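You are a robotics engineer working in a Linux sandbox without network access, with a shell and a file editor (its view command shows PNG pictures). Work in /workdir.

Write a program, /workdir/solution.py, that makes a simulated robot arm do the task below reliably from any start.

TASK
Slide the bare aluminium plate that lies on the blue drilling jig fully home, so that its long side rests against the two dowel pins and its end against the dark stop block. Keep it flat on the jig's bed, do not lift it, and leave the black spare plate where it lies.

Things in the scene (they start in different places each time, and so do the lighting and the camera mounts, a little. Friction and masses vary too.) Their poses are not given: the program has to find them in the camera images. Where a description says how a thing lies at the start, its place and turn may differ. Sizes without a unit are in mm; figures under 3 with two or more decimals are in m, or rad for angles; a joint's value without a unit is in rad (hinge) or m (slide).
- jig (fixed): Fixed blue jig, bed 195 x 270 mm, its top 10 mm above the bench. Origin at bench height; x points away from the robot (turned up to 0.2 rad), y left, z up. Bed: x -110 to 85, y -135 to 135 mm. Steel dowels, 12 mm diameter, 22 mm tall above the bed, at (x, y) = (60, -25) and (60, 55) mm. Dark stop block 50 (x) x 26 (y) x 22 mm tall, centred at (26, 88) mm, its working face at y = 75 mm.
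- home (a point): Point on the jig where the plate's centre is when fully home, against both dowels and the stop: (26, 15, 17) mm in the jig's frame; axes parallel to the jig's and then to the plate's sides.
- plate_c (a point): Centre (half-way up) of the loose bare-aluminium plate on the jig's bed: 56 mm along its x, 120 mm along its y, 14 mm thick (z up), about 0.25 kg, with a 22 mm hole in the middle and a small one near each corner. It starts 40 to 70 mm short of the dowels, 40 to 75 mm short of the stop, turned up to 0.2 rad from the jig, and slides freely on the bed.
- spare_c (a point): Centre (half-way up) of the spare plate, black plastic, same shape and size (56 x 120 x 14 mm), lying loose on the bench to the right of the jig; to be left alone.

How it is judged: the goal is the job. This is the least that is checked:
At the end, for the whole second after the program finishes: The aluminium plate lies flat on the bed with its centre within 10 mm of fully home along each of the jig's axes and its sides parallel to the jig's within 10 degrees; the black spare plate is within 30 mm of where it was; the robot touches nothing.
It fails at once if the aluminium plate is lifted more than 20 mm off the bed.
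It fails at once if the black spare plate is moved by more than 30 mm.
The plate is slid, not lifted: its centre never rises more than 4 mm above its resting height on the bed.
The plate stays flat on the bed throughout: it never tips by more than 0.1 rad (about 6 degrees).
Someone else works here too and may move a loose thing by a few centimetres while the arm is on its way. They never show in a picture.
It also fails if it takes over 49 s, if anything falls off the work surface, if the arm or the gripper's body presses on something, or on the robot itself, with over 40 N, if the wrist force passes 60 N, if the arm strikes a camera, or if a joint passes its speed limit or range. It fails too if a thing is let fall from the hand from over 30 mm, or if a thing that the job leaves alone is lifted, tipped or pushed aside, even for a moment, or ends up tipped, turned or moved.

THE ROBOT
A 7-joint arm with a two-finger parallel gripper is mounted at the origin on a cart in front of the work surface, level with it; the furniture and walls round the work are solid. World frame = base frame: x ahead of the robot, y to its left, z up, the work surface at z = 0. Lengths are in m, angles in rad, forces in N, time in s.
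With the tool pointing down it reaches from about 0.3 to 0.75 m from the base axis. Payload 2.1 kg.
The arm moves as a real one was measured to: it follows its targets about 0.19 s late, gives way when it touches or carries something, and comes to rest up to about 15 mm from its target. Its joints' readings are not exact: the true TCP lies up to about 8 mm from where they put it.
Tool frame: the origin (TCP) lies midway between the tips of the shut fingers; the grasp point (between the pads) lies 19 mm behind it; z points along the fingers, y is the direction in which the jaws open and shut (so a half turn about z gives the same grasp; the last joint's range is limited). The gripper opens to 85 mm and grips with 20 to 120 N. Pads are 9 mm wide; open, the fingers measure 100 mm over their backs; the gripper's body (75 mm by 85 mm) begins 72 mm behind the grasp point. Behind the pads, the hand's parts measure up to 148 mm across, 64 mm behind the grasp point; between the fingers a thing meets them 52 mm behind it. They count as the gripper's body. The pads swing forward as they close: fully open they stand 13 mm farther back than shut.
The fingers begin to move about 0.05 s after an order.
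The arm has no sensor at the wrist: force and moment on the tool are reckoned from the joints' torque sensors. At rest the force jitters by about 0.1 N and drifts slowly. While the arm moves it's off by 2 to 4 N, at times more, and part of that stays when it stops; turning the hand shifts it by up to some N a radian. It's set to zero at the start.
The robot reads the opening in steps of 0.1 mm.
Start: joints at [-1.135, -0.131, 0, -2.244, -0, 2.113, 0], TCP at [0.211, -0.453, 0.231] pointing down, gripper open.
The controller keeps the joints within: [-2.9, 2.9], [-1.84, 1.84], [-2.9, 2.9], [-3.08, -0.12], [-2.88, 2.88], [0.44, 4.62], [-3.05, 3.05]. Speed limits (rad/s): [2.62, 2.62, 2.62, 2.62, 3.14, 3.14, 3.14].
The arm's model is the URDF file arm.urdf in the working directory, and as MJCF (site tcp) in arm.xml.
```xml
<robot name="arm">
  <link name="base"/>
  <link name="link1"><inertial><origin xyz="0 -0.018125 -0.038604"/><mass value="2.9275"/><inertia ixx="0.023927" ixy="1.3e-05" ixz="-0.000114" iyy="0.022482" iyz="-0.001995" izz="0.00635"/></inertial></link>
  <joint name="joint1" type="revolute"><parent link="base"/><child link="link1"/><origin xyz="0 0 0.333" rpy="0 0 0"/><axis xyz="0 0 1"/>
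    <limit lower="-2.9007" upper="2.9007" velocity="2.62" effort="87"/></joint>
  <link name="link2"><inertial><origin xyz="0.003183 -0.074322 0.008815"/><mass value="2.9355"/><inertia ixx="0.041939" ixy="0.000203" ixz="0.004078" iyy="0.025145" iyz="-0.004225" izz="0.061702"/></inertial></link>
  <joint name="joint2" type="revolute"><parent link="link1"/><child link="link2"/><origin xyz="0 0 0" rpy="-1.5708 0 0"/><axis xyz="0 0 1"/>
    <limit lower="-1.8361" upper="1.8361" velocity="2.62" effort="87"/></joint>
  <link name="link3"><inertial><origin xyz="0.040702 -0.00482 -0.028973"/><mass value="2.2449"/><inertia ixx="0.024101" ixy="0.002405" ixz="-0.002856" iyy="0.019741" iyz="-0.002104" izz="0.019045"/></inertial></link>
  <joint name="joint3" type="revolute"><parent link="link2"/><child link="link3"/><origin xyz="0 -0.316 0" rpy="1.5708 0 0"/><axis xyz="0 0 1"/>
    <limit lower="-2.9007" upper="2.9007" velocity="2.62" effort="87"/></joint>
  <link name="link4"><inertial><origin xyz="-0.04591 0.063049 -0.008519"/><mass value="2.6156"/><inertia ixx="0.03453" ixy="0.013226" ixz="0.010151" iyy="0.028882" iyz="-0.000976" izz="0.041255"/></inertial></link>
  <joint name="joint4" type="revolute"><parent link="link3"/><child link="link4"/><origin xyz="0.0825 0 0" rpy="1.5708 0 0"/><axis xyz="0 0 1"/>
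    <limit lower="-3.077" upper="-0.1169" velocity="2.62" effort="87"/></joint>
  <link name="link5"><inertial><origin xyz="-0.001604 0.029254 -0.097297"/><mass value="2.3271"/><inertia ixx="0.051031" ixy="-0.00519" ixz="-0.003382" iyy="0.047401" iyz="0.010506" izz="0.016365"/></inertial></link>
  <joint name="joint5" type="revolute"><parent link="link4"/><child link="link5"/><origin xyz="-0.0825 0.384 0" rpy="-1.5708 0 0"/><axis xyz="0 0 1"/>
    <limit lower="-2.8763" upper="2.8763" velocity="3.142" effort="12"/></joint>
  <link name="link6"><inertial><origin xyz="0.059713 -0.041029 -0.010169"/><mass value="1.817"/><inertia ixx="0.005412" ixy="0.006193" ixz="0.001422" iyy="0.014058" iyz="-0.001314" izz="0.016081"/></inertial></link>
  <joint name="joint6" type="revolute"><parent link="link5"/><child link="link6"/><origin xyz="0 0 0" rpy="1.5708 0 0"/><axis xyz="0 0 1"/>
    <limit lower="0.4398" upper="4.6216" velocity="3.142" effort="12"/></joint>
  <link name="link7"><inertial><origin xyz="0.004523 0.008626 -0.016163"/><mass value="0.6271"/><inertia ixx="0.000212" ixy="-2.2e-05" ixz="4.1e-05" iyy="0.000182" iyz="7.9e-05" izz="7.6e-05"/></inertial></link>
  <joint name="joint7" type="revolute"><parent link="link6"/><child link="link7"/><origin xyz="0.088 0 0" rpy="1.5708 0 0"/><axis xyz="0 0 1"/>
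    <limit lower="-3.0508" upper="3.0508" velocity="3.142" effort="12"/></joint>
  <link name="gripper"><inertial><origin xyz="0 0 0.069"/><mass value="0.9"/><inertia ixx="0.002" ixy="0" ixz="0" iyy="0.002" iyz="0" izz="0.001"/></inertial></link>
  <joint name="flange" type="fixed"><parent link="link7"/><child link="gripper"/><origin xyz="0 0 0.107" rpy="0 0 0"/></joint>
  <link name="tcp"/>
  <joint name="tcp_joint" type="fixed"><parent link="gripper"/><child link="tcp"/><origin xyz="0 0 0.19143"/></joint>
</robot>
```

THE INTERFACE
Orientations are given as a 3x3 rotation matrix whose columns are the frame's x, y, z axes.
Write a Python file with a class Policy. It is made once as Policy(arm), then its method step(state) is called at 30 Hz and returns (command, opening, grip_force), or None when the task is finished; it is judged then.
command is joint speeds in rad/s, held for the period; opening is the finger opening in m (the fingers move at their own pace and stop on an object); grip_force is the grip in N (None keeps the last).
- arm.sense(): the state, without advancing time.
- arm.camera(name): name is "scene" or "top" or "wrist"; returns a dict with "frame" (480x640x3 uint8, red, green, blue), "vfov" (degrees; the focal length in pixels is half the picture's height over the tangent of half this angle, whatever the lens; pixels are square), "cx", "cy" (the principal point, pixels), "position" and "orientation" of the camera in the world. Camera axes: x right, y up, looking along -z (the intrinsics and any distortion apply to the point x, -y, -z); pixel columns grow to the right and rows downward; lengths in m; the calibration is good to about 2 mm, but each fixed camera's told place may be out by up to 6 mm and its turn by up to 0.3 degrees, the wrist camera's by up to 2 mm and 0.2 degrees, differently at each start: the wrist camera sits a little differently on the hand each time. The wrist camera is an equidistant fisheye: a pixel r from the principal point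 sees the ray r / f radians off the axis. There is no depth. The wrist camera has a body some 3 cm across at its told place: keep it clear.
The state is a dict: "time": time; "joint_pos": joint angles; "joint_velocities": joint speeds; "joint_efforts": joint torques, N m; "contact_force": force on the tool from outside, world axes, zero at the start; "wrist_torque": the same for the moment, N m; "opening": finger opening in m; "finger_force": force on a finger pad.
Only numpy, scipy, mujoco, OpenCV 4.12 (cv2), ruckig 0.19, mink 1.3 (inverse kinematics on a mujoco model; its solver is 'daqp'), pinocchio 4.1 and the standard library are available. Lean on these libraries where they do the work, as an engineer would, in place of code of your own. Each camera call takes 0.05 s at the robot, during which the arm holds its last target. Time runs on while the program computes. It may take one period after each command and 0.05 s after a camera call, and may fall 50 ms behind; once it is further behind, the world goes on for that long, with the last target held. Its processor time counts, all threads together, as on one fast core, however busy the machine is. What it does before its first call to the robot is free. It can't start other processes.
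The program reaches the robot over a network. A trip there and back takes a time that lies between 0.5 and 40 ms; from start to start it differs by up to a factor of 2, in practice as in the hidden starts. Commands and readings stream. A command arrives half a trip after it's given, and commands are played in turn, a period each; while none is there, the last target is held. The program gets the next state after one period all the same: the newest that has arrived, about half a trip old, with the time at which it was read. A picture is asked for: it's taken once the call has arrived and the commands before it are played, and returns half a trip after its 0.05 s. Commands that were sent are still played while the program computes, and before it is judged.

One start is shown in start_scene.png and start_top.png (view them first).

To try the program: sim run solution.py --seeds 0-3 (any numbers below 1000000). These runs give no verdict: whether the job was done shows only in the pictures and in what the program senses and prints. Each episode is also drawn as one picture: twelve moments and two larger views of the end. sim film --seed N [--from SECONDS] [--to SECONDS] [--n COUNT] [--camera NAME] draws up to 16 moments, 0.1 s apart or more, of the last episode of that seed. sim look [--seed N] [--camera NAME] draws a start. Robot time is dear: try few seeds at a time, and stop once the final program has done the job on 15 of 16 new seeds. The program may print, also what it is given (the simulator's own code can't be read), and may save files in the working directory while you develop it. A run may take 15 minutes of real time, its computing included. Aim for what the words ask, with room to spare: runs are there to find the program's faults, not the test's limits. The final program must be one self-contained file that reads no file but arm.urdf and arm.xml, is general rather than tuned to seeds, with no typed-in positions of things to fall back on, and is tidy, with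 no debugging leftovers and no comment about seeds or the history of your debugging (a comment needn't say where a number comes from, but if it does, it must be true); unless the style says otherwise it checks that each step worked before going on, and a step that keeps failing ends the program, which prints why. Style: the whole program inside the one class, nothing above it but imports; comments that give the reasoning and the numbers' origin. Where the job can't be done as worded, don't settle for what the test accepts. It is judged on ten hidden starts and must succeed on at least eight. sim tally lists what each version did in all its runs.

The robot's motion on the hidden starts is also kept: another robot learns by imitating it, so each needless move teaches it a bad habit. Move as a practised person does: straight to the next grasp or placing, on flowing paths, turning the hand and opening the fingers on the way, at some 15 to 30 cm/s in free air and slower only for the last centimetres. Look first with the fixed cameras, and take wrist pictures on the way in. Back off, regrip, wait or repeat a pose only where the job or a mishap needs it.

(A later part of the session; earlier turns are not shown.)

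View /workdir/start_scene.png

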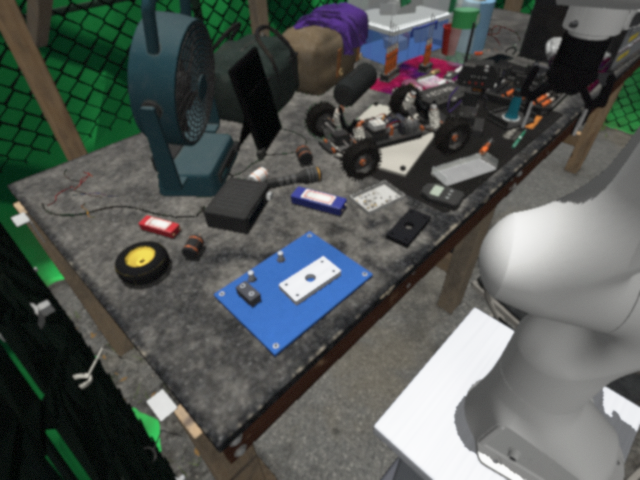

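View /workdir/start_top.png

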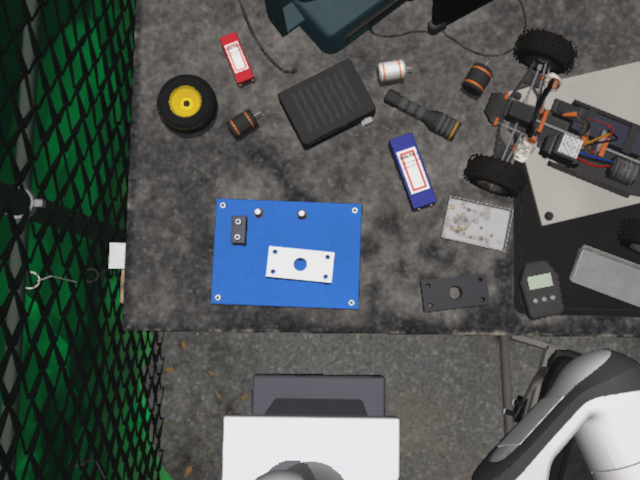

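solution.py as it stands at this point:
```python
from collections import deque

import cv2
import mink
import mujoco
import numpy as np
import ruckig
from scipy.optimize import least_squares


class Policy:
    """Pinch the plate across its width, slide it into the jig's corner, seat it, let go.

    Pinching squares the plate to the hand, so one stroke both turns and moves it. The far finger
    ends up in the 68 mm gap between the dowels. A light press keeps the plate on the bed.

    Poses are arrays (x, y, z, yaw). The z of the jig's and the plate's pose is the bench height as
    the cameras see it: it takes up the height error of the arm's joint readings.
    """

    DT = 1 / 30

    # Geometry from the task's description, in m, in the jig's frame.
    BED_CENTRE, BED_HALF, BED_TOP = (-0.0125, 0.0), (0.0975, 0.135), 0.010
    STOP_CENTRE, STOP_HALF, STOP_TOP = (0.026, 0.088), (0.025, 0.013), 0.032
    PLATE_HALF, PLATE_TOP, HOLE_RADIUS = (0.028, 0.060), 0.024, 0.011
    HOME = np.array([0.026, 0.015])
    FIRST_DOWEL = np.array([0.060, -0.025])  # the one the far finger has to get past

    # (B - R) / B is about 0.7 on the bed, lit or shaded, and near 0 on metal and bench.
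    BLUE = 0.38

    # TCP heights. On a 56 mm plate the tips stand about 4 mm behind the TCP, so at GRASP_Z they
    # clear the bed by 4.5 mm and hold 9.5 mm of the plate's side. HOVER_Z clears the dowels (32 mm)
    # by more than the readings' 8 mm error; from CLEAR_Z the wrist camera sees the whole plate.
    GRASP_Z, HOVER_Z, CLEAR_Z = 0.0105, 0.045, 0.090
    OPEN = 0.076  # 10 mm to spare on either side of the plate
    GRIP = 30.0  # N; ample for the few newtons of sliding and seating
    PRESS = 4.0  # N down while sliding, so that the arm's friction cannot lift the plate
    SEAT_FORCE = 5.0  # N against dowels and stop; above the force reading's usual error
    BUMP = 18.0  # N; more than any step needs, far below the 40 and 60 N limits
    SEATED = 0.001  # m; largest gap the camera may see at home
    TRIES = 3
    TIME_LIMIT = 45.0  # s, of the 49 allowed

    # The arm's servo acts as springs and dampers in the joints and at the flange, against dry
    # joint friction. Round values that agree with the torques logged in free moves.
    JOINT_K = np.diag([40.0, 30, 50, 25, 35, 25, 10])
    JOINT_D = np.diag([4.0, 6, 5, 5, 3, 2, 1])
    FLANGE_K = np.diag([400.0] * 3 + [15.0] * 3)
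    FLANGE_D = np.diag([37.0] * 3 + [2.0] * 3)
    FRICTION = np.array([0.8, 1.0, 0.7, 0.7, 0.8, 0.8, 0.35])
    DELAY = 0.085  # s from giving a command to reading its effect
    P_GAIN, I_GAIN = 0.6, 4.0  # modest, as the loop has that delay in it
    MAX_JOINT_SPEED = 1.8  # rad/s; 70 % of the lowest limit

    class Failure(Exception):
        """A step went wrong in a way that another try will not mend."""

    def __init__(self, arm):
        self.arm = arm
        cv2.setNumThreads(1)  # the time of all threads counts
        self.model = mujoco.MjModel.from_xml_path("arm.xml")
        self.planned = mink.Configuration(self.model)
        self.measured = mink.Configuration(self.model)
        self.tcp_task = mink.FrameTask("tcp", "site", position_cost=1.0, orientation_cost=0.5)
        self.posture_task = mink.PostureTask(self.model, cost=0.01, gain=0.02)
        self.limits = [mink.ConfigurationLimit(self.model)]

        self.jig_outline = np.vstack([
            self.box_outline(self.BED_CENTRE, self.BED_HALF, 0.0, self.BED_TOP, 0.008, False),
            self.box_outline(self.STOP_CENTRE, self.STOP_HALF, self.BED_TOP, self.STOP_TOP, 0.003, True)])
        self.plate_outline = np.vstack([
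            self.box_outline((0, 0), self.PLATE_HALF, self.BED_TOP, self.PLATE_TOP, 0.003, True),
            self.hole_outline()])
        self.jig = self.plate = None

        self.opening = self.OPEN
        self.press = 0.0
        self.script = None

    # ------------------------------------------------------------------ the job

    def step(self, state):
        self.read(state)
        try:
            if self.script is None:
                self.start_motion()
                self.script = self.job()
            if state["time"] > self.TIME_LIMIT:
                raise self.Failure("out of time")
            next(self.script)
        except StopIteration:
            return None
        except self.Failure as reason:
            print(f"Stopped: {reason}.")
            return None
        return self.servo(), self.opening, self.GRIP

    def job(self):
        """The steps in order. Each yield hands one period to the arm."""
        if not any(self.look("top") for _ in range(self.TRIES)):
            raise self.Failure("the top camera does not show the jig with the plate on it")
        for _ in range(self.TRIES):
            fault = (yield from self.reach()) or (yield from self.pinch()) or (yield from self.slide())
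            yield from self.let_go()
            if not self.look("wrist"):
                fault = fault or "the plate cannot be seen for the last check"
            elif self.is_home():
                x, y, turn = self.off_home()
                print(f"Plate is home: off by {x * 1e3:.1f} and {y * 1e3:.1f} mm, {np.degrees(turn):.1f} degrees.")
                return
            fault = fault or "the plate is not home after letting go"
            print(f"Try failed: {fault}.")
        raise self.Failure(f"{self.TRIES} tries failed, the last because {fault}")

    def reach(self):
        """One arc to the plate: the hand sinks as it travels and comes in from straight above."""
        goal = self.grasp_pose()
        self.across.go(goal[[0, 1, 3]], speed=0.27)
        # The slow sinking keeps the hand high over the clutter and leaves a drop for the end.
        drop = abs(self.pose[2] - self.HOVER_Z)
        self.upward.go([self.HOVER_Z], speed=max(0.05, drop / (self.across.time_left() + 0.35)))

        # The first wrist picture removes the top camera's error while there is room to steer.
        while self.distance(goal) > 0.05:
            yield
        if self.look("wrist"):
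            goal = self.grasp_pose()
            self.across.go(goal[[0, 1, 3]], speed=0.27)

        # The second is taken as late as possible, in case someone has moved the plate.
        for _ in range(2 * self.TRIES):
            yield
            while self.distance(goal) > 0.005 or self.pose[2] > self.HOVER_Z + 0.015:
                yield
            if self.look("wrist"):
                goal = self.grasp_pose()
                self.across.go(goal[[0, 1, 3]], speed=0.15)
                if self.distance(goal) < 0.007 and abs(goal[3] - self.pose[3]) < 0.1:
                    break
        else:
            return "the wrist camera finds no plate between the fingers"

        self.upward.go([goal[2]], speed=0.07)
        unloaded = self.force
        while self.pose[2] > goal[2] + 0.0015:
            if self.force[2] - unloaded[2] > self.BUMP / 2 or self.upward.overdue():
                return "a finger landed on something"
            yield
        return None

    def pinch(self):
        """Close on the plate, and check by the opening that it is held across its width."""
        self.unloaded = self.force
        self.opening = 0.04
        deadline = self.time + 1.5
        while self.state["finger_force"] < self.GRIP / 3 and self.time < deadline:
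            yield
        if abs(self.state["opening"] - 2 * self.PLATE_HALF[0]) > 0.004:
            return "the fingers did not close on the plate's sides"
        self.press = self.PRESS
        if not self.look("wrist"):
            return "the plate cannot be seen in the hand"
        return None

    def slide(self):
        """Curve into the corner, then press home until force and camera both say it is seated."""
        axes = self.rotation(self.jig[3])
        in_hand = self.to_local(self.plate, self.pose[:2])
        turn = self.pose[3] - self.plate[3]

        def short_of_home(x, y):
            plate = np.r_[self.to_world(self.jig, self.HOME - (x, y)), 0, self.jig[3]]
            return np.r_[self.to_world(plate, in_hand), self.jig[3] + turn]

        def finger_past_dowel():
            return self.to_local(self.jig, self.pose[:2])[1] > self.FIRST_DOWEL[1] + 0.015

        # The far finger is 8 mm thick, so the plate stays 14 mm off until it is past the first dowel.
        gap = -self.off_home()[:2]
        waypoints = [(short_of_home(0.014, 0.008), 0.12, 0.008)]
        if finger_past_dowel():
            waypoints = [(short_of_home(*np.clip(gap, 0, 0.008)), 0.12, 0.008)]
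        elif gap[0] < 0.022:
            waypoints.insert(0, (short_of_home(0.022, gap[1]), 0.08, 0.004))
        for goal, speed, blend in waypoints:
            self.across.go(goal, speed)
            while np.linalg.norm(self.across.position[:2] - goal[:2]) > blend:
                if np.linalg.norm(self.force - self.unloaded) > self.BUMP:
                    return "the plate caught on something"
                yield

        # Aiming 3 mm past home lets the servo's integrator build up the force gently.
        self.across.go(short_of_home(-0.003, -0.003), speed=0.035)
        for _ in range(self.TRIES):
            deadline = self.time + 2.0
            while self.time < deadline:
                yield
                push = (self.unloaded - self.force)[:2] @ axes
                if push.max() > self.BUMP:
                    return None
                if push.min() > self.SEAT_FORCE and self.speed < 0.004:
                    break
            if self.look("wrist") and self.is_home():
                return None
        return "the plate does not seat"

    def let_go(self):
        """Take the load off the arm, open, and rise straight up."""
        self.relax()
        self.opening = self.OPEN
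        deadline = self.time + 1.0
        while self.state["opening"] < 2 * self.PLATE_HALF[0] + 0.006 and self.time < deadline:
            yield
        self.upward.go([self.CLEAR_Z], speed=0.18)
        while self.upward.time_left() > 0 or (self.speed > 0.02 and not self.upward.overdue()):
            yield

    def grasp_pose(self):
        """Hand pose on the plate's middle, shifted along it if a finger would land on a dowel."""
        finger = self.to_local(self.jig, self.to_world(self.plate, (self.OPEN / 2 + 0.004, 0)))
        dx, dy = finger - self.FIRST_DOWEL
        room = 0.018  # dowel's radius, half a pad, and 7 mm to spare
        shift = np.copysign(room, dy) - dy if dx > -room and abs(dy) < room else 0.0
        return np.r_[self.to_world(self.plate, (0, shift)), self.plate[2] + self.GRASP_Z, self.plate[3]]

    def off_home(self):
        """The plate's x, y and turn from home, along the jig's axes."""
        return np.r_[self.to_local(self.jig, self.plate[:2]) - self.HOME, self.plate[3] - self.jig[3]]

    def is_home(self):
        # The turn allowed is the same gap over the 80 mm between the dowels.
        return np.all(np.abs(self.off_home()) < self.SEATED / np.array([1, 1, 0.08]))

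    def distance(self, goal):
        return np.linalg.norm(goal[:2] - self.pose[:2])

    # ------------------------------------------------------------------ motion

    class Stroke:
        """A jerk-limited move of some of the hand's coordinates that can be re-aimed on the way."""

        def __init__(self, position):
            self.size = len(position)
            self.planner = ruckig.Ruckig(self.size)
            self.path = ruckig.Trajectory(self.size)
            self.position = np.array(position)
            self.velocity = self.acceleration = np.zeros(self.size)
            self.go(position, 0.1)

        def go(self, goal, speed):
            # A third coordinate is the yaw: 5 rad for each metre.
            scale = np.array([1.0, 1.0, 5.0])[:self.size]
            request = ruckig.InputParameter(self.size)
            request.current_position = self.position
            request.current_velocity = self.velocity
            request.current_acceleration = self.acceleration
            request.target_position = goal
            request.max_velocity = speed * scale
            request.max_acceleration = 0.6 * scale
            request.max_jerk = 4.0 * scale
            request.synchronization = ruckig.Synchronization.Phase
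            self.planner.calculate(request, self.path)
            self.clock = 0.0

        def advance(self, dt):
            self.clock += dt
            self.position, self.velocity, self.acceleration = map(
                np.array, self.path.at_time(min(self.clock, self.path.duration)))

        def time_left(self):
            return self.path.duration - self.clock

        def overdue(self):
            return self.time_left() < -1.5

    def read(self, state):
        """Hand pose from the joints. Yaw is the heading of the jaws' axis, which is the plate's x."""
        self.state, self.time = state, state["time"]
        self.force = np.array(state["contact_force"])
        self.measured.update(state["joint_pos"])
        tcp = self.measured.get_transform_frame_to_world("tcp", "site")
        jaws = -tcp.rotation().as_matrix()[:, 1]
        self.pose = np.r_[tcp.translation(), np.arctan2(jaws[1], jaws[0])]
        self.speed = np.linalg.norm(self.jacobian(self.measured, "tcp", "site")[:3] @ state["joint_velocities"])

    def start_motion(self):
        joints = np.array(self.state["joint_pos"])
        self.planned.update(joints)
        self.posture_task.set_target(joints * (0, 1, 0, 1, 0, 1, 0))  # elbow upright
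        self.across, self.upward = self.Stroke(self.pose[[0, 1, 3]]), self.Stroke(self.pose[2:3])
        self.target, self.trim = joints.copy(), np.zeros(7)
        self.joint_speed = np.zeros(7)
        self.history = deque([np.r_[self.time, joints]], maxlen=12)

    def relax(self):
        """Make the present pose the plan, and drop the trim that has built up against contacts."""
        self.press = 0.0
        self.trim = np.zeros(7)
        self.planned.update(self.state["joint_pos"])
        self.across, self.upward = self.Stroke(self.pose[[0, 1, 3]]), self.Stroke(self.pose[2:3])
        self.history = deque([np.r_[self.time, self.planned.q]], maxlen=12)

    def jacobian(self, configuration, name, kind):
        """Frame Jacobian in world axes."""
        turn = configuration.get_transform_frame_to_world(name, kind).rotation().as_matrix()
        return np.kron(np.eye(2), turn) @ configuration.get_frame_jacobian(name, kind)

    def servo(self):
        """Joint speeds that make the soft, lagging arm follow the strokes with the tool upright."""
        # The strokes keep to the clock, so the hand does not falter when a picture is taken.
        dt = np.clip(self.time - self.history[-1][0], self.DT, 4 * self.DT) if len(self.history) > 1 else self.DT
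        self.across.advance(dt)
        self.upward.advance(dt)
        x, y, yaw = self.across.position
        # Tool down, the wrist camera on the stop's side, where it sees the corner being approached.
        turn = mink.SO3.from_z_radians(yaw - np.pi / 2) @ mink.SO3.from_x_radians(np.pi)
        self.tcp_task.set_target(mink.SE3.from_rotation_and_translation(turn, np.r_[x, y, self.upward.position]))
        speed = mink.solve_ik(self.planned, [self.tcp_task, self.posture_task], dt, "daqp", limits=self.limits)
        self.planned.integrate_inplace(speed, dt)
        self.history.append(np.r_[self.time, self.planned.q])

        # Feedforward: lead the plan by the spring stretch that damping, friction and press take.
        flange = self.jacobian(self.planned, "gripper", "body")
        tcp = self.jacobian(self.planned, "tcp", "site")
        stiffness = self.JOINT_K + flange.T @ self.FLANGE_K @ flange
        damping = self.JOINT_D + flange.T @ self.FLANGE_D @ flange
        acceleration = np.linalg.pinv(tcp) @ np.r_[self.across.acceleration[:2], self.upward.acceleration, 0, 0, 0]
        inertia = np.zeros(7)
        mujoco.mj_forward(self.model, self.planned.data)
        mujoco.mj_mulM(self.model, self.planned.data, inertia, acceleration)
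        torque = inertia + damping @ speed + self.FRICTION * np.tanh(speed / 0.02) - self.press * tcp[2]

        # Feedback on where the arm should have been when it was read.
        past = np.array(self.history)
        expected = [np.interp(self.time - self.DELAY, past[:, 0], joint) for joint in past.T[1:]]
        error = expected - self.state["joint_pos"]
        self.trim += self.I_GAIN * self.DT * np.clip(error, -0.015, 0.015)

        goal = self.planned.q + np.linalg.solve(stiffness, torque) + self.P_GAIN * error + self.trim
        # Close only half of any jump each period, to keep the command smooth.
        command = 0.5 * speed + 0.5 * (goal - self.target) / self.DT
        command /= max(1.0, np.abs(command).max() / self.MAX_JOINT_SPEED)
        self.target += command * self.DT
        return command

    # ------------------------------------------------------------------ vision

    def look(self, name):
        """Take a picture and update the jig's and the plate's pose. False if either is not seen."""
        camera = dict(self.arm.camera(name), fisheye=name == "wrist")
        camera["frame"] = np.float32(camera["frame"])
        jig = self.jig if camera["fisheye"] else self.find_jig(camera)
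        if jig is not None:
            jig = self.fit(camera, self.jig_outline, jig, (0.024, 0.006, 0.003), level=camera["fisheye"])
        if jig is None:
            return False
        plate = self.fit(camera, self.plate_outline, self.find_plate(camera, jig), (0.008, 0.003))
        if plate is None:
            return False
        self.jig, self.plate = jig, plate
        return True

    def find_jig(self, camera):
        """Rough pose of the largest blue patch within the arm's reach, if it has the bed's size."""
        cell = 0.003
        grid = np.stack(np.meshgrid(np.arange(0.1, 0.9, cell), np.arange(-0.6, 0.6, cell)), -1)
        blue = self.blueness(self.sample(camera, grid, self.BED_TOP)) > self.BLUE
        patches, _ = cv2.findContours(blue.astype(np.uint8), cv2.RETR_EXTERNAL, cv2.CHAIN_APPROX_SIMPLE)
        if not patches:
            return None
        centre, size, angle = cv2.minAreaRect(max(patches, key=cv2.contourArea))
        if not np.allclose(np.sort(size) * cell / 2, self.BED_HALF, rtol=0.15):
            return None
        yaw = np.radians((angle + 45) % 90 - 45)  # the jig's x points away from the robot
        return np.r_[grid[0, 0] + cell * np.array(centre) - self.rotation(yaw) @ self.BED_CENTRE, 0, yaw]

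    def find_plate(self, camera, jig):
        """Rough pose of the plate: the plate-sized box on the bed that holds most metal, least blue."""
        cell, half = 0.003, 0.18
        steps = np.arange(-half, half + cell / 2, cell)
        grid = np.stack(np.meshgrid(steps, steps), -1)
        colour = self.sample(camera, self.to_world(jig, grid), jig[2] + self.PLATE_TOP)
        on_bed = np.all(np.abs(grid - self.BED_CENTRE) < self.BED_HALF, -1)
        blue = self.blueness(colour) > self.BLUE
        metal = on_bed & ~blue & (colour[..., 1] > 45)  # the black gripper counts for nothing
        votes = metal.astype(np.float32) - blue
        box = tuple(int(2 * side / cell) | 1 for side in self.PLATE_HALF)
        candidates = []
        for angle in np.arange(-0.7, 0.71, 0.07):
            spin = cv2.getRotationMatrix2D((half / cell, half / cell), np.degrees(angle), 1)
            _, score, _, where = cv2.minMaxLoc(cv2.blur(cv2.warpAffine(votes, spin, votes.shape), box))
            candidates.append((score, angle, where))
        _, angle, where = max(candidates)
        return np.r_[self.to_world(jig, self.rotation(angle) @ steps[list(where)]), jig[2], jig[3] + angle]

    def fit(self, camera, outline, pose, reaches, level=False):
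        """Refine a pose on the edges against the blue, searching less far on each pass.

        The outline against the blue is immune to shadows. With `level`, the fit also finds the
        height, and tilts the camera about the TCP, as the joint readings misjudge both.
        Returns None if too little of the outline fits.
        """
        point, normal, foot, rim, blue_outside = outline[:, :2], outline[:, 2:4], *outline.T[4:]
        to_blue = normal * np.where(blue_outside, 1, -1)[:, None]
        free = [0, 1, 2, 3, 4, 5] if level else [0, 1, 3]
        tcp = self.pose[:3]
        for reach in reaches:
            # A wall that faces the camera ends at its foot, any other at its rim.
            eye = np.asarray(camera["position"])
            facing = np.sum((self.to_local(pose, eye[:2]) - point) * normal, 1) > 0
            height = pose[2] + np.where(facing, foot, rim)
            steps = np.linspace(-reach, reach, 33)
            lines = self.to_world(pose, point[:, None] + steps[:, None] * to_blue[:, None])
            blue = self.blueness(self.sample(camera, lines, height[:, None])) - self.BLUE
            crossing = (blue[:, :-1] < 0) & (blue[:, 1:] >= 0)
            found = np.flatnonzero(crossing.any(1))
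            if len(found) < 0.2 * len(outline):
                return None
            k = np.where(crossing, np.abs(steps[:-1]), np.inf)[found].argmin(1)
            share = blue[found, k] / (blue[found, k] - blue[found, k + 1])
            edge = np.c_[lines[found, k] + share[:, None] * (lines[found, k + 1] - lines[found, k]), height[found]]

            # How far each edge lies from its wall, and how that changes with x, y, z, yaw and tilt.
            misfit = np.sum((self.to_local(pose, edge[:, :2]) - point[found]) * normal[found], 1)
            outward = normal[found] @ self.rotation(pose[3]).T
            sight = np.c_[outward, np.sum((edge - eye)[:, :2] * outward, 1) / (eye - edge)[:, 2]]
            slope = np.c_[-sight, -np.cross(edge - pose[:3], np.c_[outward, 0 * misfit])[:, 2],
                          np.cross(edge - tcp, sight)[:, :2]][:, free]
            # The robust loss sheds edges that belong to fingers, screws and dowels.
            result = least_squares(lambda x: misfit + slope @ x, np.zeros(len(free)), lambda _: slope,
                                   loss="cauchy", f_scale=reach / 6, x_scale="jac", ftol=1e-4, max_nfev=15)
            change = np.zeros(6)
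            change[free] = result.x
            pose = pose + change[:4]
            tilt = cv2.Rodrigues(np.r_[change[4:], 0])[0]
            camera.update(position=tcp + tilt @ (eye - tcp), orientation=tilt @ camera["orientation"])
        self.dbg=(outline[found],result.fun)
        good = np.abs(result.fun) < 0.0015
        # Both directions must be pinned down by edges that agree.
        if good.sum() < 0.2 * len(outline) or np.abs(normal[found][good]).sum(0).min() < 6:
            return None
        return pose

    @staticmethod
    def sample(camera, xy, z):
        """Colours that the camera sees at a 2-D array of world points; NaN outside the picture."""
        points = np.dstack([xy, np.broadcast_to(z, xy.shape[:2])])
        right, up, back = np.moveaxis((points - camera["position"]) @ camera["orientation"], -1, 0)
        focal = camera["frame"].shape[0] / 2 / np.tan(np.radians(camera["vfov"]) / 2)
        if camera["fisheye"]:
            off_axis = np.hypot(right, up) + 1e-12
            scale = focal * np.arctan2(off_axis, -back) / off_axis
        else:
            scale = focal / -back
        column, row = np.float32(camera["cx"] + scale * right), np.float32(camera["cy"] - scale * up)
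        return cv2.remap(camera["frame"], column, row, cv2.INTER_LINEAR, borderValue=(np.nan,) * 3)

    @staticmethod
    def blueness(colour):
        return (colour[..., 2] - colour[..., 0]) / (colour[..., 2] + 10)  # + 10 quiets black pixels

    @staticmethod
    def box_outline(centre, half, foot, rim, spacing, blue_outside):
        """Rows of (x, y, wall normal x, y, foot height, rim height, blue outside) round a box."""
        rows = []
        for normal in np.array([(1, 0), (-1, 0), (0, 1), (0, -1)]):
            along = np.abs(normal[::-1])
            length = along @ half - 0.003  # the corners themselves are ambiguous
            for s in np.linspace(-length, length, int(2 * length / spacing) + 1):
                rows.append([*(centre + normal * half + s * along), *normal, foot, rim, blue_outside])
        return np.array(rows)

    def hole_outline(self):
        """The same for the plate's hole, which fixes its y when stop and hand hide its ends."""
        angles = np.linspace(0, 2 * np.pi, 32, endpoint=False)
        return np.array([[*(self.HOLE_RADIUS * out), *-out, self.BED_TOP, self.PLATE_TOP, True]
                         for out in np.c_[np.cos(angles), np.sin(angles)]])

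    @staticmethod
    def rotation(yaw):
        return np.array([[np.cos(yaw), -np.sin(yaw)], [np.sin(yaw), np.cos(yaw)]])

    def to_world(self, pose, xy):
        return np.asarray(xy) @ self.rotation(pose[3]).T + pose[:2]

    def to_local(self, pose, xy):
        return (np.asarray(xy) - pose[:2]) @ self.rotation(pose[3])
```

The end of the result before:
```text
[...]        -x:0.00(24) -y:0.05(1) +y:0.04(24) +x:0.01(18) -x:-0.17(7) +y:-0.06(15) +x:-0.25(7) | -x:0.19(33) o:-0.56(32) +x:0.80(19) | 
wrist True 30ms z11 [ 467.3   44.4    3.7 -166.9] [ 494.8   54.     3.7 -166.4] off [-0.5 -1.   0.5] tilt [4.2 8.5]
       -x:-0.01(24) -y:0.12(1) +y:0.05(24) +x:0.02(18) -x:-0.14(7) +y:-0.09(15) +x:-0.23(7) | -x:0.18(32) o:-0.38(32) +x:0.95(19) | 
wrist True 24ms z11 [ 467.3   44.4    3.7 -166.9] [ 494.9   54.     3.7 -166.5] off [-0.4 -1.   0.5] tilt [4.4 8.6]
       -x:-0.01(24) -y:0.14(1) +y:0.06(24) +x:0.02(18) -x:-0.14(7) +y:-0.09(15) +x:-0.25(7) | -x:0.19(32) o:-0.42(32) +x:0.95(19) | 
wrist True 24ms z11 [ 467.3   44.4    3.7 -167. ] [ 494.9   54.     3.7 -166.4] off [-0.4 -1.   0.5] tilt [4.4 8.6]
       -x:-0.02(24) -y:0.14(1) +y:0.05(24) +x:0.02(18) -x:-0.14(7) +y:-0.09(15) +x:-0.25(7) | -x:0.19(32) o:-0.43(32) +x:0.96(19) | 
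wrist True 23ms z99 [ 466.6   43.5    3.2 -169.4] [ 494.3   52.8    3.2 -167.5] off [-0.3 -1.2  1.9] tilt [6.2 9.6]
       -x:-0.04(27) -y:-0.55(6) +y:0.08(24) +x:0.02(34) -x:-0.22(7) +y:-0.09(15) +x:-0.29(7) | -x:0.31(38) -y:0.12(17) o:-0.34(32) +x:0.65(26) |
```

```bash
cd /workdir; cat > z.py <<'E'
import pickle,glob,numpy as np,cv2
log,pics=pickle.load(open(sorted(glob.glob('data/r*'))[0],'rb'))
a=pics[-2][2]['frame'];b=pics[2][2]['frame'];c=pics[-1][2]['frame']
print(b[200,268:278],b[200,366:376],b[158:168,320],b[350:360,320],b[330,276:284],b[200,183:192],sep='\n')
Z=lambda i,y,x:cv2.resize(i[y:y+260,x:x+180,::-1],None,fx=3.6,fy=3.6,interpolation=cv2.INTER_NEAREST)
cv2.imwrite('pics/b.png',np.hstack([Z(a,100,235),Z(b,120,240),Z(c,100,235)]))
E
python z.py
```

View /workdir/pics/b.png

```text
[[ 59 115 200]
 [ 54 112 198]
 [ 46 105 196]
 [161 184 226]
 [255 255 255]
 [254 254 252]
 [250 252 252]
 [250 252 252]
 [250 252 252]
 [250 251 252]]
[[248 250 250]
 [249 250 250]
 [248 250 250]
 [249 251 250]
 [255 255 252]
 [249 254 251]
 [138 168 221]
 [ 40 103 193]
 [ 55 113 197]
 [ 58 115 198]]
[[ 60 115 199]
 [ 59 114 198]
 [ 55 113 199]
 [ 66 116 196]
 [108 131 164]
 [176 177 169]
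 [255 255 255]
 [254 255 255]
 [251 253 252]
 [251 252 252]]
[[137 139 141]
 [136 138 140]
 [137 139 140]
 [140 142 142]
 [131 135 139]
 [ 82  94 116]
 [ 22  53  98]
 [ 30  60 102]
 [ 34  61 103]
 [ 32  60 102]]
[[ 23  54  99]
 [ 65  78 107]
 [143 145 141]
 [130 134 132]
 [133 137 137]
 [134 140 140]
 [136 139 139]
 [135 139 138]]
[[ 30  52  87]
 [ 31  61 105]
 [ 31  61 103]
 [ 32  61 102]
 [ 32  61 103]
 [ 32  61 103]
 [ 31  61 103]
 [ 32  61 103]
 [ 31  61 103]]
```

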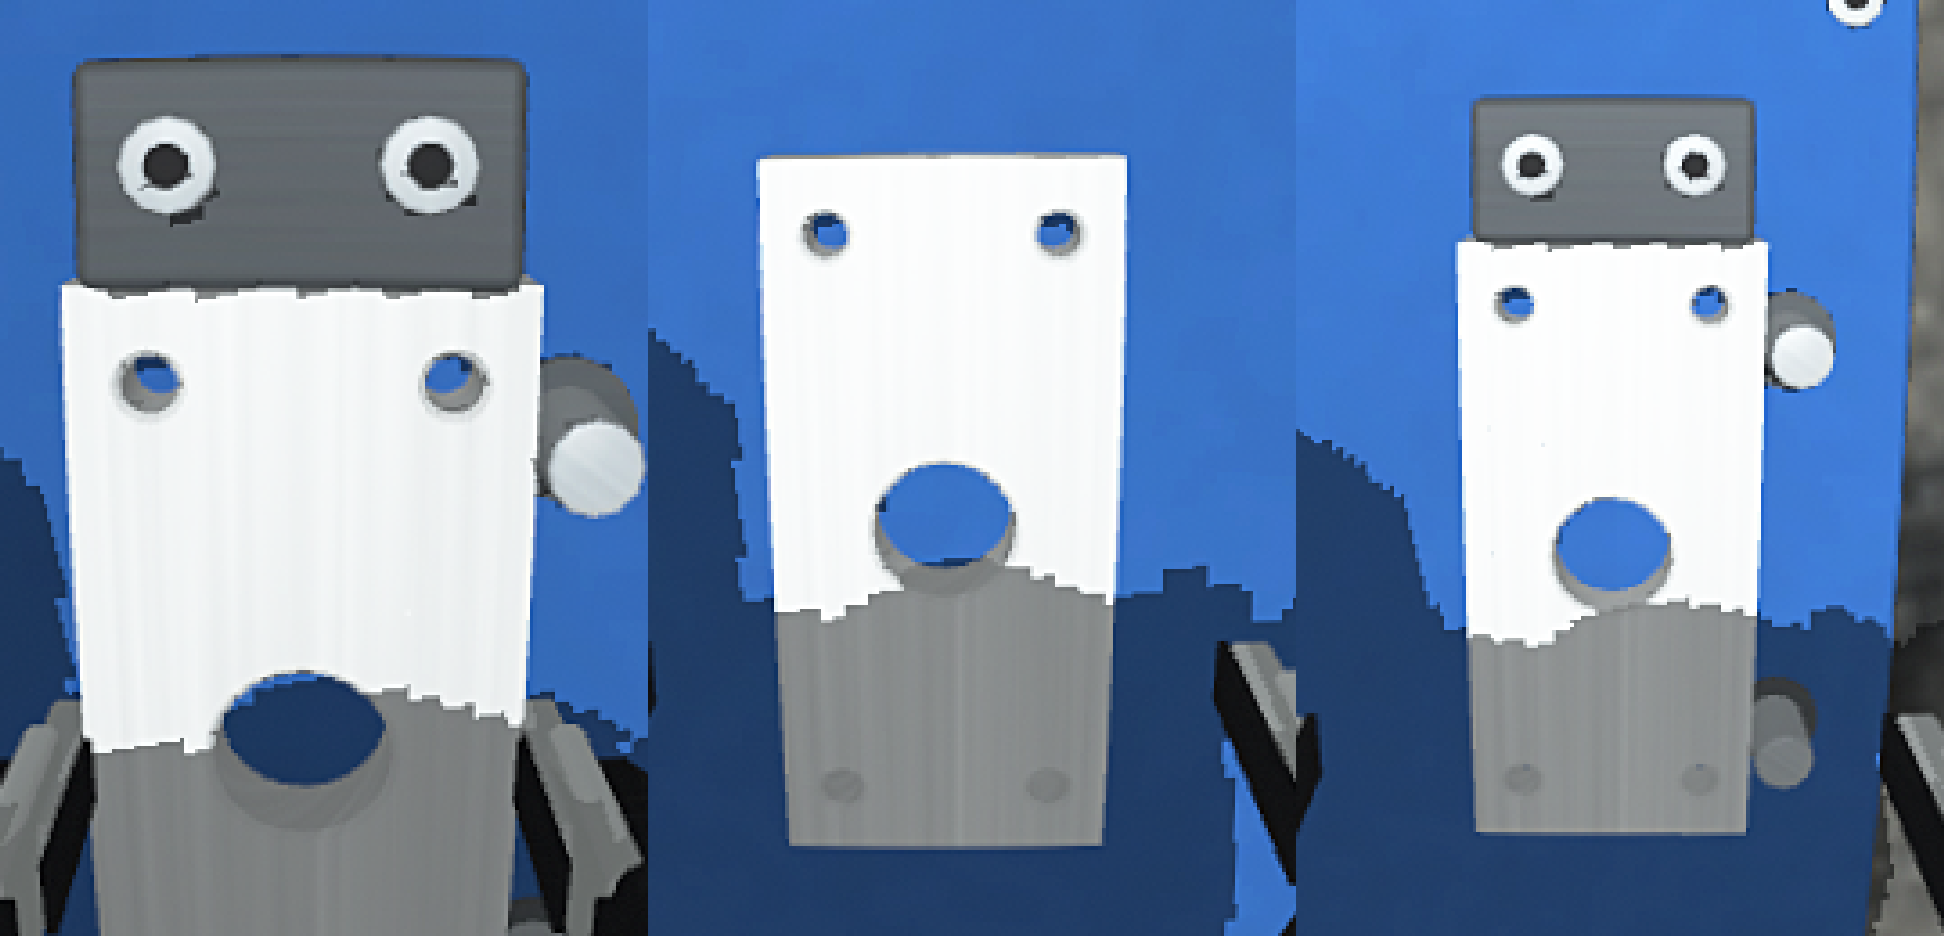

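```bash
cd /workdir; python - <<'E'
s=open('solution.py').read()
def rep(a,b):
    global s
    assert s.count(a)==1,a
    s=s.replace(a,b)
def between(a,b,new):
    global s
    i=s.index(a); j=s.index(b,i); s=s[:i]+new+s[j:]
between('    # TCP heights.','    TRIES = 3','''    # TCP heights. On a 56 mm plate the tips stand about 4 mm behind the TCP, so at GRASP_Z they
    # clear the bed by 5 to 6 mm and hold the upper 8 or 9 mm of the plate's side. HOVER_Z clears
    # the dowels (32 mm) by more than the readings' 8 mm error; CLEAR_Z shows the whole plate.
    GRASP_Z, HOVER_Z, CLEAR_Z = 0.0115, 0.045, 0.090
    OPEN = 0.076  # 10 mm to spare on either side of the plate
    GRIP = 30.0  # N; ample for the few newtons of sliding and seating
    PRESS = 5.0  # N down while sliding; above the force reading's error, so the plate stays down
    SEAT_FORCE = 8.0  # N against dowels and against stop; about twice the sliding friction
    BUMP = 20.0  # N; more than any step needs, far below the 40 and 60 N limits
    SEATED = 0.0025  # m; the camera reads up to about 1.5 mm off home for a plate in contact
''')
between('    DELAY = ','    MAX_JOINT','''    DELAY = 0.12  # s from giving a command to reading its effect, fitted to logged moves
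    P_GAIN, I_GAIN, FORCE_GAIN = 0.3, 2.0, 3.0  # modest, as the loops have that delay in them
''')
rep('''        self.press = 0.0
        self.script''','''        self.wanted = np.full(3, np.nan)  # force to exert along the jig's axes; NaN: follow the plan
        self.script''')
rep('''        unloaded = self.force
        while self.pose[2] > goal[2] + 0.0015:
            if self.force[2] - unloaded[2] > self.BUMP / 2 or self.upward.overdue():
''','''        self.unloaded = self.force
        while self.pose[2] > goal[2] + 0.002:
            if self.load()[2] > self.BUMP / 2 or self.upward.overdue():
''')
rep("if self.load()[2] > self.BUMP / 2","if -self.exerted()[2] > self.BUMP / 2")
rep('''        self.press = self.PRESS
''','''        self.wanted[2] = self.push[2] = -self.PRESS
''')
rep("        axes = self.rotation(self.jig[3])\n","")
rep("np.linalg.norm(self.force - self.unloaded) > self.BUMP","np.linalg.norm(self.exerted()) > self.BUMP")
between('        # Aiming 3 mm past','    def let_go','''        self.across.go(short_of_home(0, 0), speed=0.03)
        while self.across.time_left() > 0:
            yield
        self.wanted[:2] = self.SEAT_FORCE
        for _ in range(self.TRIES):
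            deadline = self.time + 1.5
            yield
            while self.time < deadline and (self.exerted()[:2].min() < 0.8 * self.SEAT_FORCE or self.speed > 0.005):
                if np.linalg.norm(self.exerted()) > self.BUMP:
                    return "the plate caught on something"
                yield
            if self.look("wrist") and self.is_home():
                return None
        return "the plate does not seat"

''')
between('        self.relax()\n','        deadline','''        self.wanted[:] = np.nan
        self.across.go(self.pose[[0, 1, 3]], speed=0.05)
        self.upward.go([self.pose[2] + 0.002], speed=0.05) if False else None
        while np.linalg.norm(self.push) > self.PRESS:
            yield
        self.opening = self.OPEN
''')
rep("        self.upward.go([self.pose[2] + 0.002], speed=0.05) if False else None\n","")
between('    def relax','    def jacobian','''    def jig_axes(self):
        return cv2.Rodrigues(np.array([0, 0, self.jig[3]]))[0]

    def exerted(self):
        """Force that the hand exerts along the jig's axes, counted from the last unloaded reading."""
        return (self.unloaded - self.force) @ self.jig_axes()

''')
rep("        self.joint_speed = np.zeros(7)\n","        self.push, self.unloaded = np.zeros(3), self.force\n")
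between("        torque = inertia","        goal = self.planned.q",'''        torque = inertia + damping @ speed + self.FRICTION * np.tanh(speed / 0.02)

        # Along an axis where a force is wanted, the push is steered by the force reading;
        # along the others it fades away.
        forced = ~np.isnan(self.wanted)
        along = self.jig_axes().T @ tcp[:3]
        pushed = self.push + self.FORCE_GAIN * self.DT * (self.wanted - self.exerted())
        self.push = np.clip(np.where(forced, pushed, 0.7 * self.push), -self.BUMP, self.BUMP)
        torque += self.push @ along

        # All other directions get feedback on where the arm should have been when it was read.
        past = np.array(self.history)
        expected = [np.interp(self.time - self.DELAY, past[:, 0], joint) for joint in past.T[1:]]
        error = expected - self.state["joint_pos"]
        error -= np.linalg.pinv(tcp)[:, :3] @ self.jig_axes() @ (forced * (along @ error))
        self.trim = np.clip(self.trim + self.I_GAIN * self.DT * error, -0.05, 0.05)

''')
rep("        self.dbg=(outline[found],result.fun)\n","")
open('solution.py','w').write(s)
E
cat > loc.py <<'E'
import numpy as np,mujoco,sys,importlib
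from solution import Policy
np.set_printoptions(precision=1,suppress=True,linewidth=200)
Kq=np.array([40.,30,50,25,35,25,10]);Dq=np.array([4.,6,5,5,3,2,1]);K=np.array([400]*3+[15]*3);D=np.array([37]*3+[2]*3)
def run(seed,verbose=False,**kw):
    r=np.random.default_rng(seed)
    m=mujoco.MjModel.from_xml_path('arm.xml');d=mujoco.MjData(m); m.opt.timestep=1/900; m.opt.gravity[:]=0
    m.dof_frictionloss[:]=np.array([1.05,.7,.6,1.2,.9,.75,.38])*r.uniform(.8,1.2,7); m.dof_solimp[:,:2]=.99; m.dof_solref[:,0]=.004
    bias=r.normal(0,1,7)*[.1,.4,.1,.4,.05,.1,.02]; delay=r.uniform(.065,.095); gid=m.body('gripper').id
    d.qpos[:]=[-1.135,-.131,0,-2.244,0,2.113,0]; S=dict(t=0.,op=.085,oc=.085,held=None,F=np.zeros(3),rise=0,Fmax=0); T=[0];Q=[d.qpos.copy()]
    jig=np.array([r.uniform(.44,.53),r.uniform(.03,.18),0,r.uniform(-.2,.2)]); mu=r.uniform(.2,.5); fb=r.normal(0,1,3)
    J=np.zeros((6,7));Jt=np.zeros((6,7)); hist=[]
    def adv(n):
        for _ in range(n):
            mujoco.mj_step1(m,d); mujoco.mj_jacBody(m,d,J[:3],J[3:],gid); mujoco.mj_jacSite(m,d,Jt[:3],Jt[3:],0)
            tt=S['t']-delay; i=np.searchsorted(T,tt); g=Q[0] if i==0 else Q[-1] if i==len(T) else Q[i-1]+(Q[i]-Q[i-1])*(tt-T[i-1])/(T[i]-T[i-1])
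            p=d.site_xpos[0];v=Jt[:3]@d.qvel;F=np.zeros(3)
            S['op']=max(.056,S['op']+np.clip(S['oc']-S['op'],-.15/900,.15/900))
            if S['op']<=.056:
                if S['held'] is None: S['held']=p.copy(); S['z0']=p[2]
                pen=S['z0']-p[2]; N=max(0,2e4*pen+2.5-100*v[2]) if pen>-2.5/2e4 else 0; F[2]=N-2.5; F[:2]=-mu*N*v[:2]/(np.linalg.norm(v[:2])+.002)
                S['rise']=max(S['rise'],-pen); plate[:2]=p[:2]; o=P.to_local(jig,p[:2])-P.HOME; vl=v[:2]@P.rotation(jig[3])
                F[:2]-=P.rotation(jig[3])@np.where(o>0,np.maximum(0,2e4*o+100*vl),0); R=d.site_xmat[0].reshape(3,3); plate[3]=np.arctan2(-R[1,1],-R[0,1])
            else: S['held']=None
            S['F']+=.03*(F-S['F']); S['Fmax']=max(S['Fmax'],np.linalg.norm(S['F']))
            e=g-d.qpos; d.qfrc_applied[:]=Kq*e-Dq*d.qvel+J.T@(K*(J@e)-D*(J@d.qvel))+d.qfrc_bias+bias+Jt[:3].T@F; mujoco.mj_step2(m,d); S['t']+=1/900
    class L(Policy):
        def look(s,n):
            adv(60); s.jig=jig.copy(); s.plate=plate.copy()
            if n=='top': s.plate[:2]+=r.normal(0,.005,2)
            return True
    for k,v in kw.items(): setattr(L,k,v)
    P=L(None); plate=np.r_[P.to_world(jig,P.HOME-r.uniform(.04,.07,2)),0,jig[3]+r.uniform(-.2,.2)]; p0=plate.copy()
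    log=[]
    while 1:
        st=dict(time=S['t'],joint_pos=d.qpos.copy(),joint_velocities=d.qvel.copy(),contact_force=S['F']+fb+r.normal(0,.5,3),opening=S['op'],finger_force=30*(S['op']<=.056))
        c=P.step(st)
        if c is None: break
        ph=P.script.gi_yieldfrom.gi_code.co_name; tilt=d.site_xmat[0][[2,5]]
        log.append((ph,P.pose.copy(),tilt.copy()))
        if verbose and len(log)%3==0: print('%.2f'%S['t'],ph,P.pose*1e3,(P.pose-np.r_[P.across.position[:2],P.upward.position,P.across.position[2]])*1e3,tilt*1e3,S['F'],P.push,'%.0f'%(P.speed*1e3))
        S['oc']=c[1]
        if T[-1]<S['t']-1e-6: T.append(S['t']);Q.append(Q[-1])
        T.append(S['t']+1/30);Q.append(Q[-1]+c[0]/30); adv(30)
    g=lambda n,k=1:np.array([l[k] for l in log if l[0]==n])
    return np.r_[S['t'],np.linalg.norm(g('pinch')[-1,:2]-p0[:2])*1e3,(S['z0']-P.GRASP_Z)*1e3,S['rise']*1e3,np.abs(g('slide',2)).max()*1e3,S['Fmax'],(g('let_go')[:,2].max()-P.CLEAR_Z)*1e3,np.abs(g('let_go')[:,:2]-plate[:2]).max()*1e3,(g('let_go')[:,2].min()-S['z0'])*1e3]
if __name__=='__main__':
    import io,contextlib
    print(run(0,True))
    for kw in [{},dict(DELAY=.14),dict(DELAY=.1),dict(P_GAIN=0),dict(P_GAIN=.8),dict(I_GAIN=1),dict(I_GAIN=3)]:
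        with contextlib.redirect_stdout(io.StringIO()): a=np.array([run(i,**kw) for i in range(5)])
        print(kw,a.mean(0),np.abs(a).max(0))
E
python loc.py
```

```text
0.13 reach [ 211.1 -453.3  231.2  435.8] [-1.1 -3.1  3.   2. ] [0. 0.] [0. 0. 0.] [0. 0. 0.] 0
0.23 reach [ 211.1 -453.1  231.   435.8] [ -4.2 -11.4   8.6   7.6] [0.6 0.6] [0. 0. 0.] [0. 0. 0.] 18
0.33 reach [ 212.3 -447.4  227.6  431.2] [ -8.3 -20.2  11.3  12.5] [2.2 5.5] [0. 0. 0.] [0. 0. 0.] 111
0.43 reach [ 216.8 -434.   220.5  421.7] [-11.4 -27.3  10.3  16.5] [3.2 6.2] [0. 0. 0.] [0. 0. 0.] 203
0.53 reach [ 224.3 -412.6  212.1  409.2] [-13.3 -31.4   7.9  20.7] [3.1 6.1] [0. 0. 0.] [0. 0. 0.] 276
0.63 reach [ 233.5 -385.3  204.   393.3] [-14.  -31.    5.9  22.4] [2.4 5.8] [0. 0. 0.] [0. 0. 0.] 317
0.73 reach [ 243.2 -355.6  197.1  374.6] [-14.2 -28.4   5.1  21.4] [1.5 4.6] [0. 0. 0.] [0. 0. 0.] 313
0.83 reach [ 252.1 -327.5  191.5  356.4] [-15.2 -27.2   5.6  20.9] [-1.1  0.3] [0. 0. 0.] [0. 0. 0.] 287
0.93 reach [ 260.8 -301.7  186.7  339.1] [-16.5 -28.5   6.9  21.3] [-4.  -5.9] [0. 0. 0.] [0. 0. 0.] 271
1.03 reach [ 270.4 -276.6  182.   321.2] [-16.8 -30.3   8.3  21.2] [-3.4 -9.1] [0. 0. 0.] [0. 0. 0.] 277
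1.13 reach [ 280.9 -251.1  176.7  303.1] [-16.2 -31.8   9.1  20.8] [-1.  -8.9] [0. 0. 0.] [0. 0. 0.] 286
1.23 reach [ 291.7 -224.8  170.8  285.2] [-15.3 -32.5   9.2  20.5] [ 0.7 -7.2] [0. 0. 0.] [0. 0. 0.] 294
1.33 reach [ 302.5 -197.9  164.4  267.6] [-14.4 -32.6   8.9  20.7] [ 1.2 -5.4] [0. 0. 0.] [0. 0. 0.] 300
1.43 reach [ 313.1 -170.5  157.9  250.4] [-13.7 -32.2   8.5  21.1] [ 1.  -4.2] [0. 0. 0.] [0. 0. 0.] 302
1.53 reach [ 323.3 -142.8  151.7  233.3] [-13.4 -31.5   8.4  21.8] [ 1.1 -3.7] [0. 0. 0.] [0. 0. 0.] 300
1.63 reach [ 333.5 -115.2  145.6  216.4] [-13.2 -30.9   8.5  22.6] [ 1.5 -3.4] [0. 0. 0.] [0. 0. 0.] 302
1.73 reach [343.9 -87.5 138.7 199.5] [-12.7 -30.3   7.6  23.4] [ 1.3 -2.2] [0. 0. 0.] [0. 0. 0.] 303
1.83 reach [353.  -60.  130.6 182.2] [-13.5 -29.7   5.6  23.8] [-0.  -0.8] [0. 0. 0.] [0. 0. 0.] 300
1.93 reach [362.6 -32.5 123.4 164.8] [-13.9 -29.2   4.5  24.1] [-2.1  0.9] [0. 0. 0.] [0. 0. 0.] 299
2.03 reach [373.   -5.1 117.4 147.2] [-13.4 -28.8   4.5  24.3] [-3.   2.6] [0. 0. 0.] [0. 0. 0.] 300
2.13 reach [383.9  22.4 111.9 128.9] [-12.4 -28.1   5.2  23.5] [-2.8  4.9] [0. 0. 0.] [0. 0. 0.] 306
2.23 reach [394.5  50.6 106.5 108.7] [-10.7 -24.4   5.8  19.4] [-2.  10.9] [0. 0. 0.] [0. 0. 0.] 298
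2.40 reach [404.4  76.2 100.9  90.7] [ -7.8 -17.7   6.3  13.6] [-1.5 10.6] [0. 0. 0.] [0. 0. 0.] 259
2.50 reach [416.6 106.2  91.   69.9] [-1.  -6.   6.6 -0.3] [-3.6 11.6] [0. 0. 0.] [0. 0. 0.] 136
2.60 reach [420.8 113.3  85.4  64. ] [ 0.8 -1.9  7.1 -3.1] [-5.5 12.4] [0. 0. 0.] [0. 0. 0.] 82
2.70 reach [423.7 115.4  78.7  62.1] [ 1.6  0.6  6.5 -1.9] [-4.   7.8] [0. 0. 0.] [0. 0. 0.] 76
2.80 reach [424.9 114.6  71.2  61.3] [ 2.5  0.1  5.1 -1.5] [-4.2  5.2] [0. 0. 0.] [0. 0. 0.] 74
2.90 reach [425.3 113.9  64.6  60.6] [ 2.8 -0.6  4.6 -2.1] [-5.5  4.2] [0. 0. 0.] [0. 0. 0.] 59
3.07 reach [425.3 114.3  59.1  61.6] [ 2.9 -0.2  5.2 -1.1] [-4.4  3.9] [0. 0. 0.] [0. 0. 0.] 54
3.17 reach [424.2 115.1  50.6  63.1] [1.8 0.6 8.2 0.4] [-4.1  3.4] [0. 0. 0.] [0. 0. 0.] 46
3.27 reach [424.1 115.3  46.2  63.8] [ 1.6  0.8 10.8  1.1] [-2.4  2.1] [0. 0. 0.] [0. 0. 0.] 52
3.37 reach [424.7 114.5  39.9  63.8] [ 2.3  0.  11.5  1.1] [ 2.  -0.9] [0. 0. 0.] [0. 0. 0.] 76
3.47 reach [424.6 114.2  31.5  63.6] [ 2.1 -0.3 10.1  0.8] [ 2.7 -1.5] [0. 0. 0.] [0. 0. 0.] 90
3.57 reach [423.8 114.1  22.4  63.2] [ 1.4 -0.4  7.4  0.5] [ 0.8 -0.5] [0. 0. 0.] [0. 0. 0.] 92
3.67 reach [422.7 114.1  13.7  63. ] [ 0.3 -0.4  1.9  0.2] [-1.5  0.5] [0. 0. 0.] [0. 0. 0.] 78
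3.77 pinch [422.  114.1   8.   63.1] [-0.5 -0.4 -3.5  0.3] [-2.7  0.8] [0. 0. 0.] [0. 0. 0.] 32
3.93 slide [421.9 113.8   7.   64. ] [-0.6 -0.7 -4.5  1.2] [-1.6 -2.2] [-0.   0.  -2.1] [ 0.   0.  -5.5] 5
4.03 slide [422.5 114.7   8.2  63. ] [-4.5 -5.  -3.3  4.9] [-0.2 -1.3] [-0.   0.  -2.5] [ 0.   0.  -7.7] 11
4.13 slide [421.8 115.5   7.4  64.3] [-13.7 -14.   -4.1  14.8] [-1.7 -1.9] [-0.   0.  -2.5] [ 0.   0.  -9.9] 36
4.23 slide [424.4 119.3   6.7  56.7] [-21.5 -22.2  -4.8  17.6] [-6.7 -4.9] [-2.  -2.3  8.6] [ 0.   0.  -9.6] 89
4.33 slide [432.7 129.7   6.5  42.7] [-23.4 -23.6  -5.   13.9] [-11.   -7.3] [-1.7 -2.2  7.3] [ 0.   0.  -9.4] 166
4.43 slide [444.9 144.2   6.7  30.1] [-19.1 -18.2  -4.8   9.3] [-10.9  -8.4] [-1.7 -2.   6.5] [ 0.   0.  -8.6] 202
4.53 slide [457.2 158.7   6.6  21.4] [-9.5 -7.2 -4.9  2.6] [-7.9 -8.6] [-1.9 -2.2  7.7] [ 0.   0.  -7.9] 169
4.63 slide [465.5 168.1   6.6  17.2] [-0.4  2.9 -4.9 -1.4] [-4.9 -5.9] [-1.9 -2.1  7.4] [ 0.   0.  -7.1] 77
4.73 slide [467.5 170.    6.7  14. ] [ 2.3  5.8 -4.8 -4.5] [-3.6 -3.8] [-1.2 -0.6  5.9] [ 0.   0.  -6.6] 4
4.83 slide [467.5 169.6   6.8  15.9] [ 0.2  4.  -4.7 -2.4] [-2.5  0.1] [-0.3  0.9  3.1] [ 0.   0.  -6.9] 5
4.93 slide [467.7 169.3   6.7  17.9] [-2.7  1.9 -4.8 -0.2] [-2.6  1.7] [-0.7  1.   4.6] [ 0.   0.  -7.1] 4
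5.03 slide [468.3 169.1   6.7  18.6] [-5.  -0.2 -4.8  0.7] [-2.   1.1] [-1.6  0.4  5. ] [ 0.   0.  -7.1] 11
5.13 slide [470.1 169.2   6.7  18.4] [-6.3 -1.9 -4.8  0.6] [-0.4  0.1] [-2.1 -0.1  5.5] [ 0.  0. -7.] 22
5.23 slide [472.7 169.8   6.7  17.8] [-6.6 -3.3 -4.8  0.2] [ 0.3 -1. ] [-2.1 -0.4  5.6] [ 0.   0.  -6.8] 32
5.33 slide [476.2 170.9   6.7  17.2] [-5.1 -3.7 -4.8 -0.2] [ 0.3 -1.6] [-2.1 -0.7  5.4] [ 0.   0.  -6.7] 40
5.43 slide [479.8 172.4   6.7  16.8] [-1.6 -2.2 -4.8 -0.6] [ 0.5 -1.8] [-1.9 -0.9  5.2] [ 0.5  0.7 -6.5] 35
5.53 slide [481.7 173.4   6.7  16.6] [ 0.3 -1.2 -4.8 -0.7] [ 1.8 -1.1] [-2.1 -1.   5. ] [ 2.   2.7 -6.4] 2
5.63 slide [481.7 173.6   6.7  17.1] [ 0.3 -1.  -4.8 -0.3] [ 1.7 -0.6] [-1.5 -1.2  4.8] [ 3.8  4.8 -6.4] 5
5.73 slide [481.6 174.9   7.   17.5] [ 0.2  0.2 -4.5  0.2] [1.8 1.1] [-1.3 -1.   1.8] [ 5.6  7.  -7.1] 23
5.83 slide [481.7 175.1   6.9  18. ] [ 0.3  0.5 -4.6  0.7] [2.  0.8] [-2.5 -4.2  1.2] [ 7.1  8.4 -8.2] 1
5.93 slide [481.8 175.2   6.9  17.9] [ 0.4  0.6 -4.6  0.5] [2.1 0.8] [-4.  -5.9  1.6] [ 8.3  9.1 -9.3] 1
6.10 let_go [481.8 175.3   6.8  17.6] [ 0.5  0.6 -4.7  0.3] [2.2 0.6] [-6.4 -7.8  3.5] [ 6.1  6.6 -6.9] 1
6.20 let_go [481.9 175.3   6.8  17.5] [ 0.1  0.  -4.7 -0.1] [2.3 0.4] [-7.  -8.3  4.2] [ 2.1  2.3 -2.4] 0
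6.30 let_go [484.7 177.9   8.   17.8] [ 2.9  2.6 -3.5  0.1] [8.4 3.5] [-1.2 -1.3  0.7] [ 0.7  0.8 -0.8] 76
6.40 let_go [488.9 181.7  10.9  18.7] [ 7.   6.4 -2.2  1. ] [16.2  7.4] [-0.1 -0.1  0. ] [ 0.2  0.3 -0.3] 39
6.50 let_go [490.3 181.2  12.9  18.7] [ 8.5  5.9 -6.7  1.1] [19.4  6.9] [-0. -0.  0.] [ 0.1  0.1 -0.1] 36
6.60 let_go [489.2 177.9  18.   16.2] [  7.4   2.7 -14.   -1.4] [12.3  2.8] [-0. -0.  0.] [ 0.  0. -0.] 89
6.70 let_go [487.4 175.1  29.4  11.7] [  5.5  -0.1 -19.4  -5.9] [4.5 1.1] [-0. -0.  0.] [ 0.  0. -0.] 148
6.80 let_go [485.2 174.1  46.4  10.1] [  3.4  -1.1 -19.5  -7.5] [-0.2  2.9] [-0. -0.  0.] [ 0.  0. -0.] 192
6.90 let_go [483.8 174.4  66.1  15. ] [  2.   -0.9 -13.5  -2.6] [-1.3  4.7] [-0. -0.  0.] [ 0.  0. -0.] 194
7.00 let_go [482.6 174.7  83.4  19.3] [ 0.7 -0.6 -4.1  1.7] [0.5 5.1] [-0. -0.  0.] [ 0.  0. -0.] 146
7.10 let_go [481.3 176.1  94.2  21.9] [-0.6  0.8  4.3  4.3] [2.5 5.2] [-0. -0.  0.] [ 0.  0. -0.] 71
Plate is home: off by 0.4 and 0.4 mm, 0.1 degrees.
[ 7.3  0.9 -4.5  1.4 11.6 11.7  6.9  8.4 -0.2]
{} [ 7.4  1.  -4.   0.6 12.9 12.   6.8  8.4 -0.2] [ 7.7  1.2  5.1  1.4 15.4 13.   8.4  9.7  0.3]
{'DELAY': 0.14} [ 7.3  1.  -2.8  0.5 12.4 12.   4.2  7.6 -0.2] [ 7.7  1.5  3.9  1.  14.8 12.9  5.6  8.5  0.3]
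{'DELAY': 0.1} [ 7.4  0.8 -5.4  0.8 13.4 12.7  9.4  9.1 -0.2] [ 7.9  1.   6.5  1.3 16.  13.5 11.1 10.   0.3]
{'P_GAIN': 0} [ 7.3  0.6 -2.7  0.1 12.2 11.5  7.6  9.2 -0.2] [ 7.4  1.5  3.8  0.1 15.7 13.2  8.8 10.5  0.3]
{'P_GAIN': 0.8} [ 7.3  1.3 -4.   1.8 12.9 12.7  4.7  7.8 -0.2] [ 7.4  2.5  5.6  3.1 16.4 14.3  5.6  8.7  0.2]
{'I_GAIN': 1} [ 7.1  1.7 -4.   0.3 13.  12.5  6.   7.4 -0.2] [ 7.3  2.7  5.1  0.7 16.4 13.7  6.5  8.4  0.3]
{'I_GAIN': 3} [ 7.5  1.8 -4.9  1.1 14.7 12.2  5.9  9.3 -0.2] [ 7.6  3.1  6.3  2.  17.6 13.3  7.6 10.8  0.3]
```

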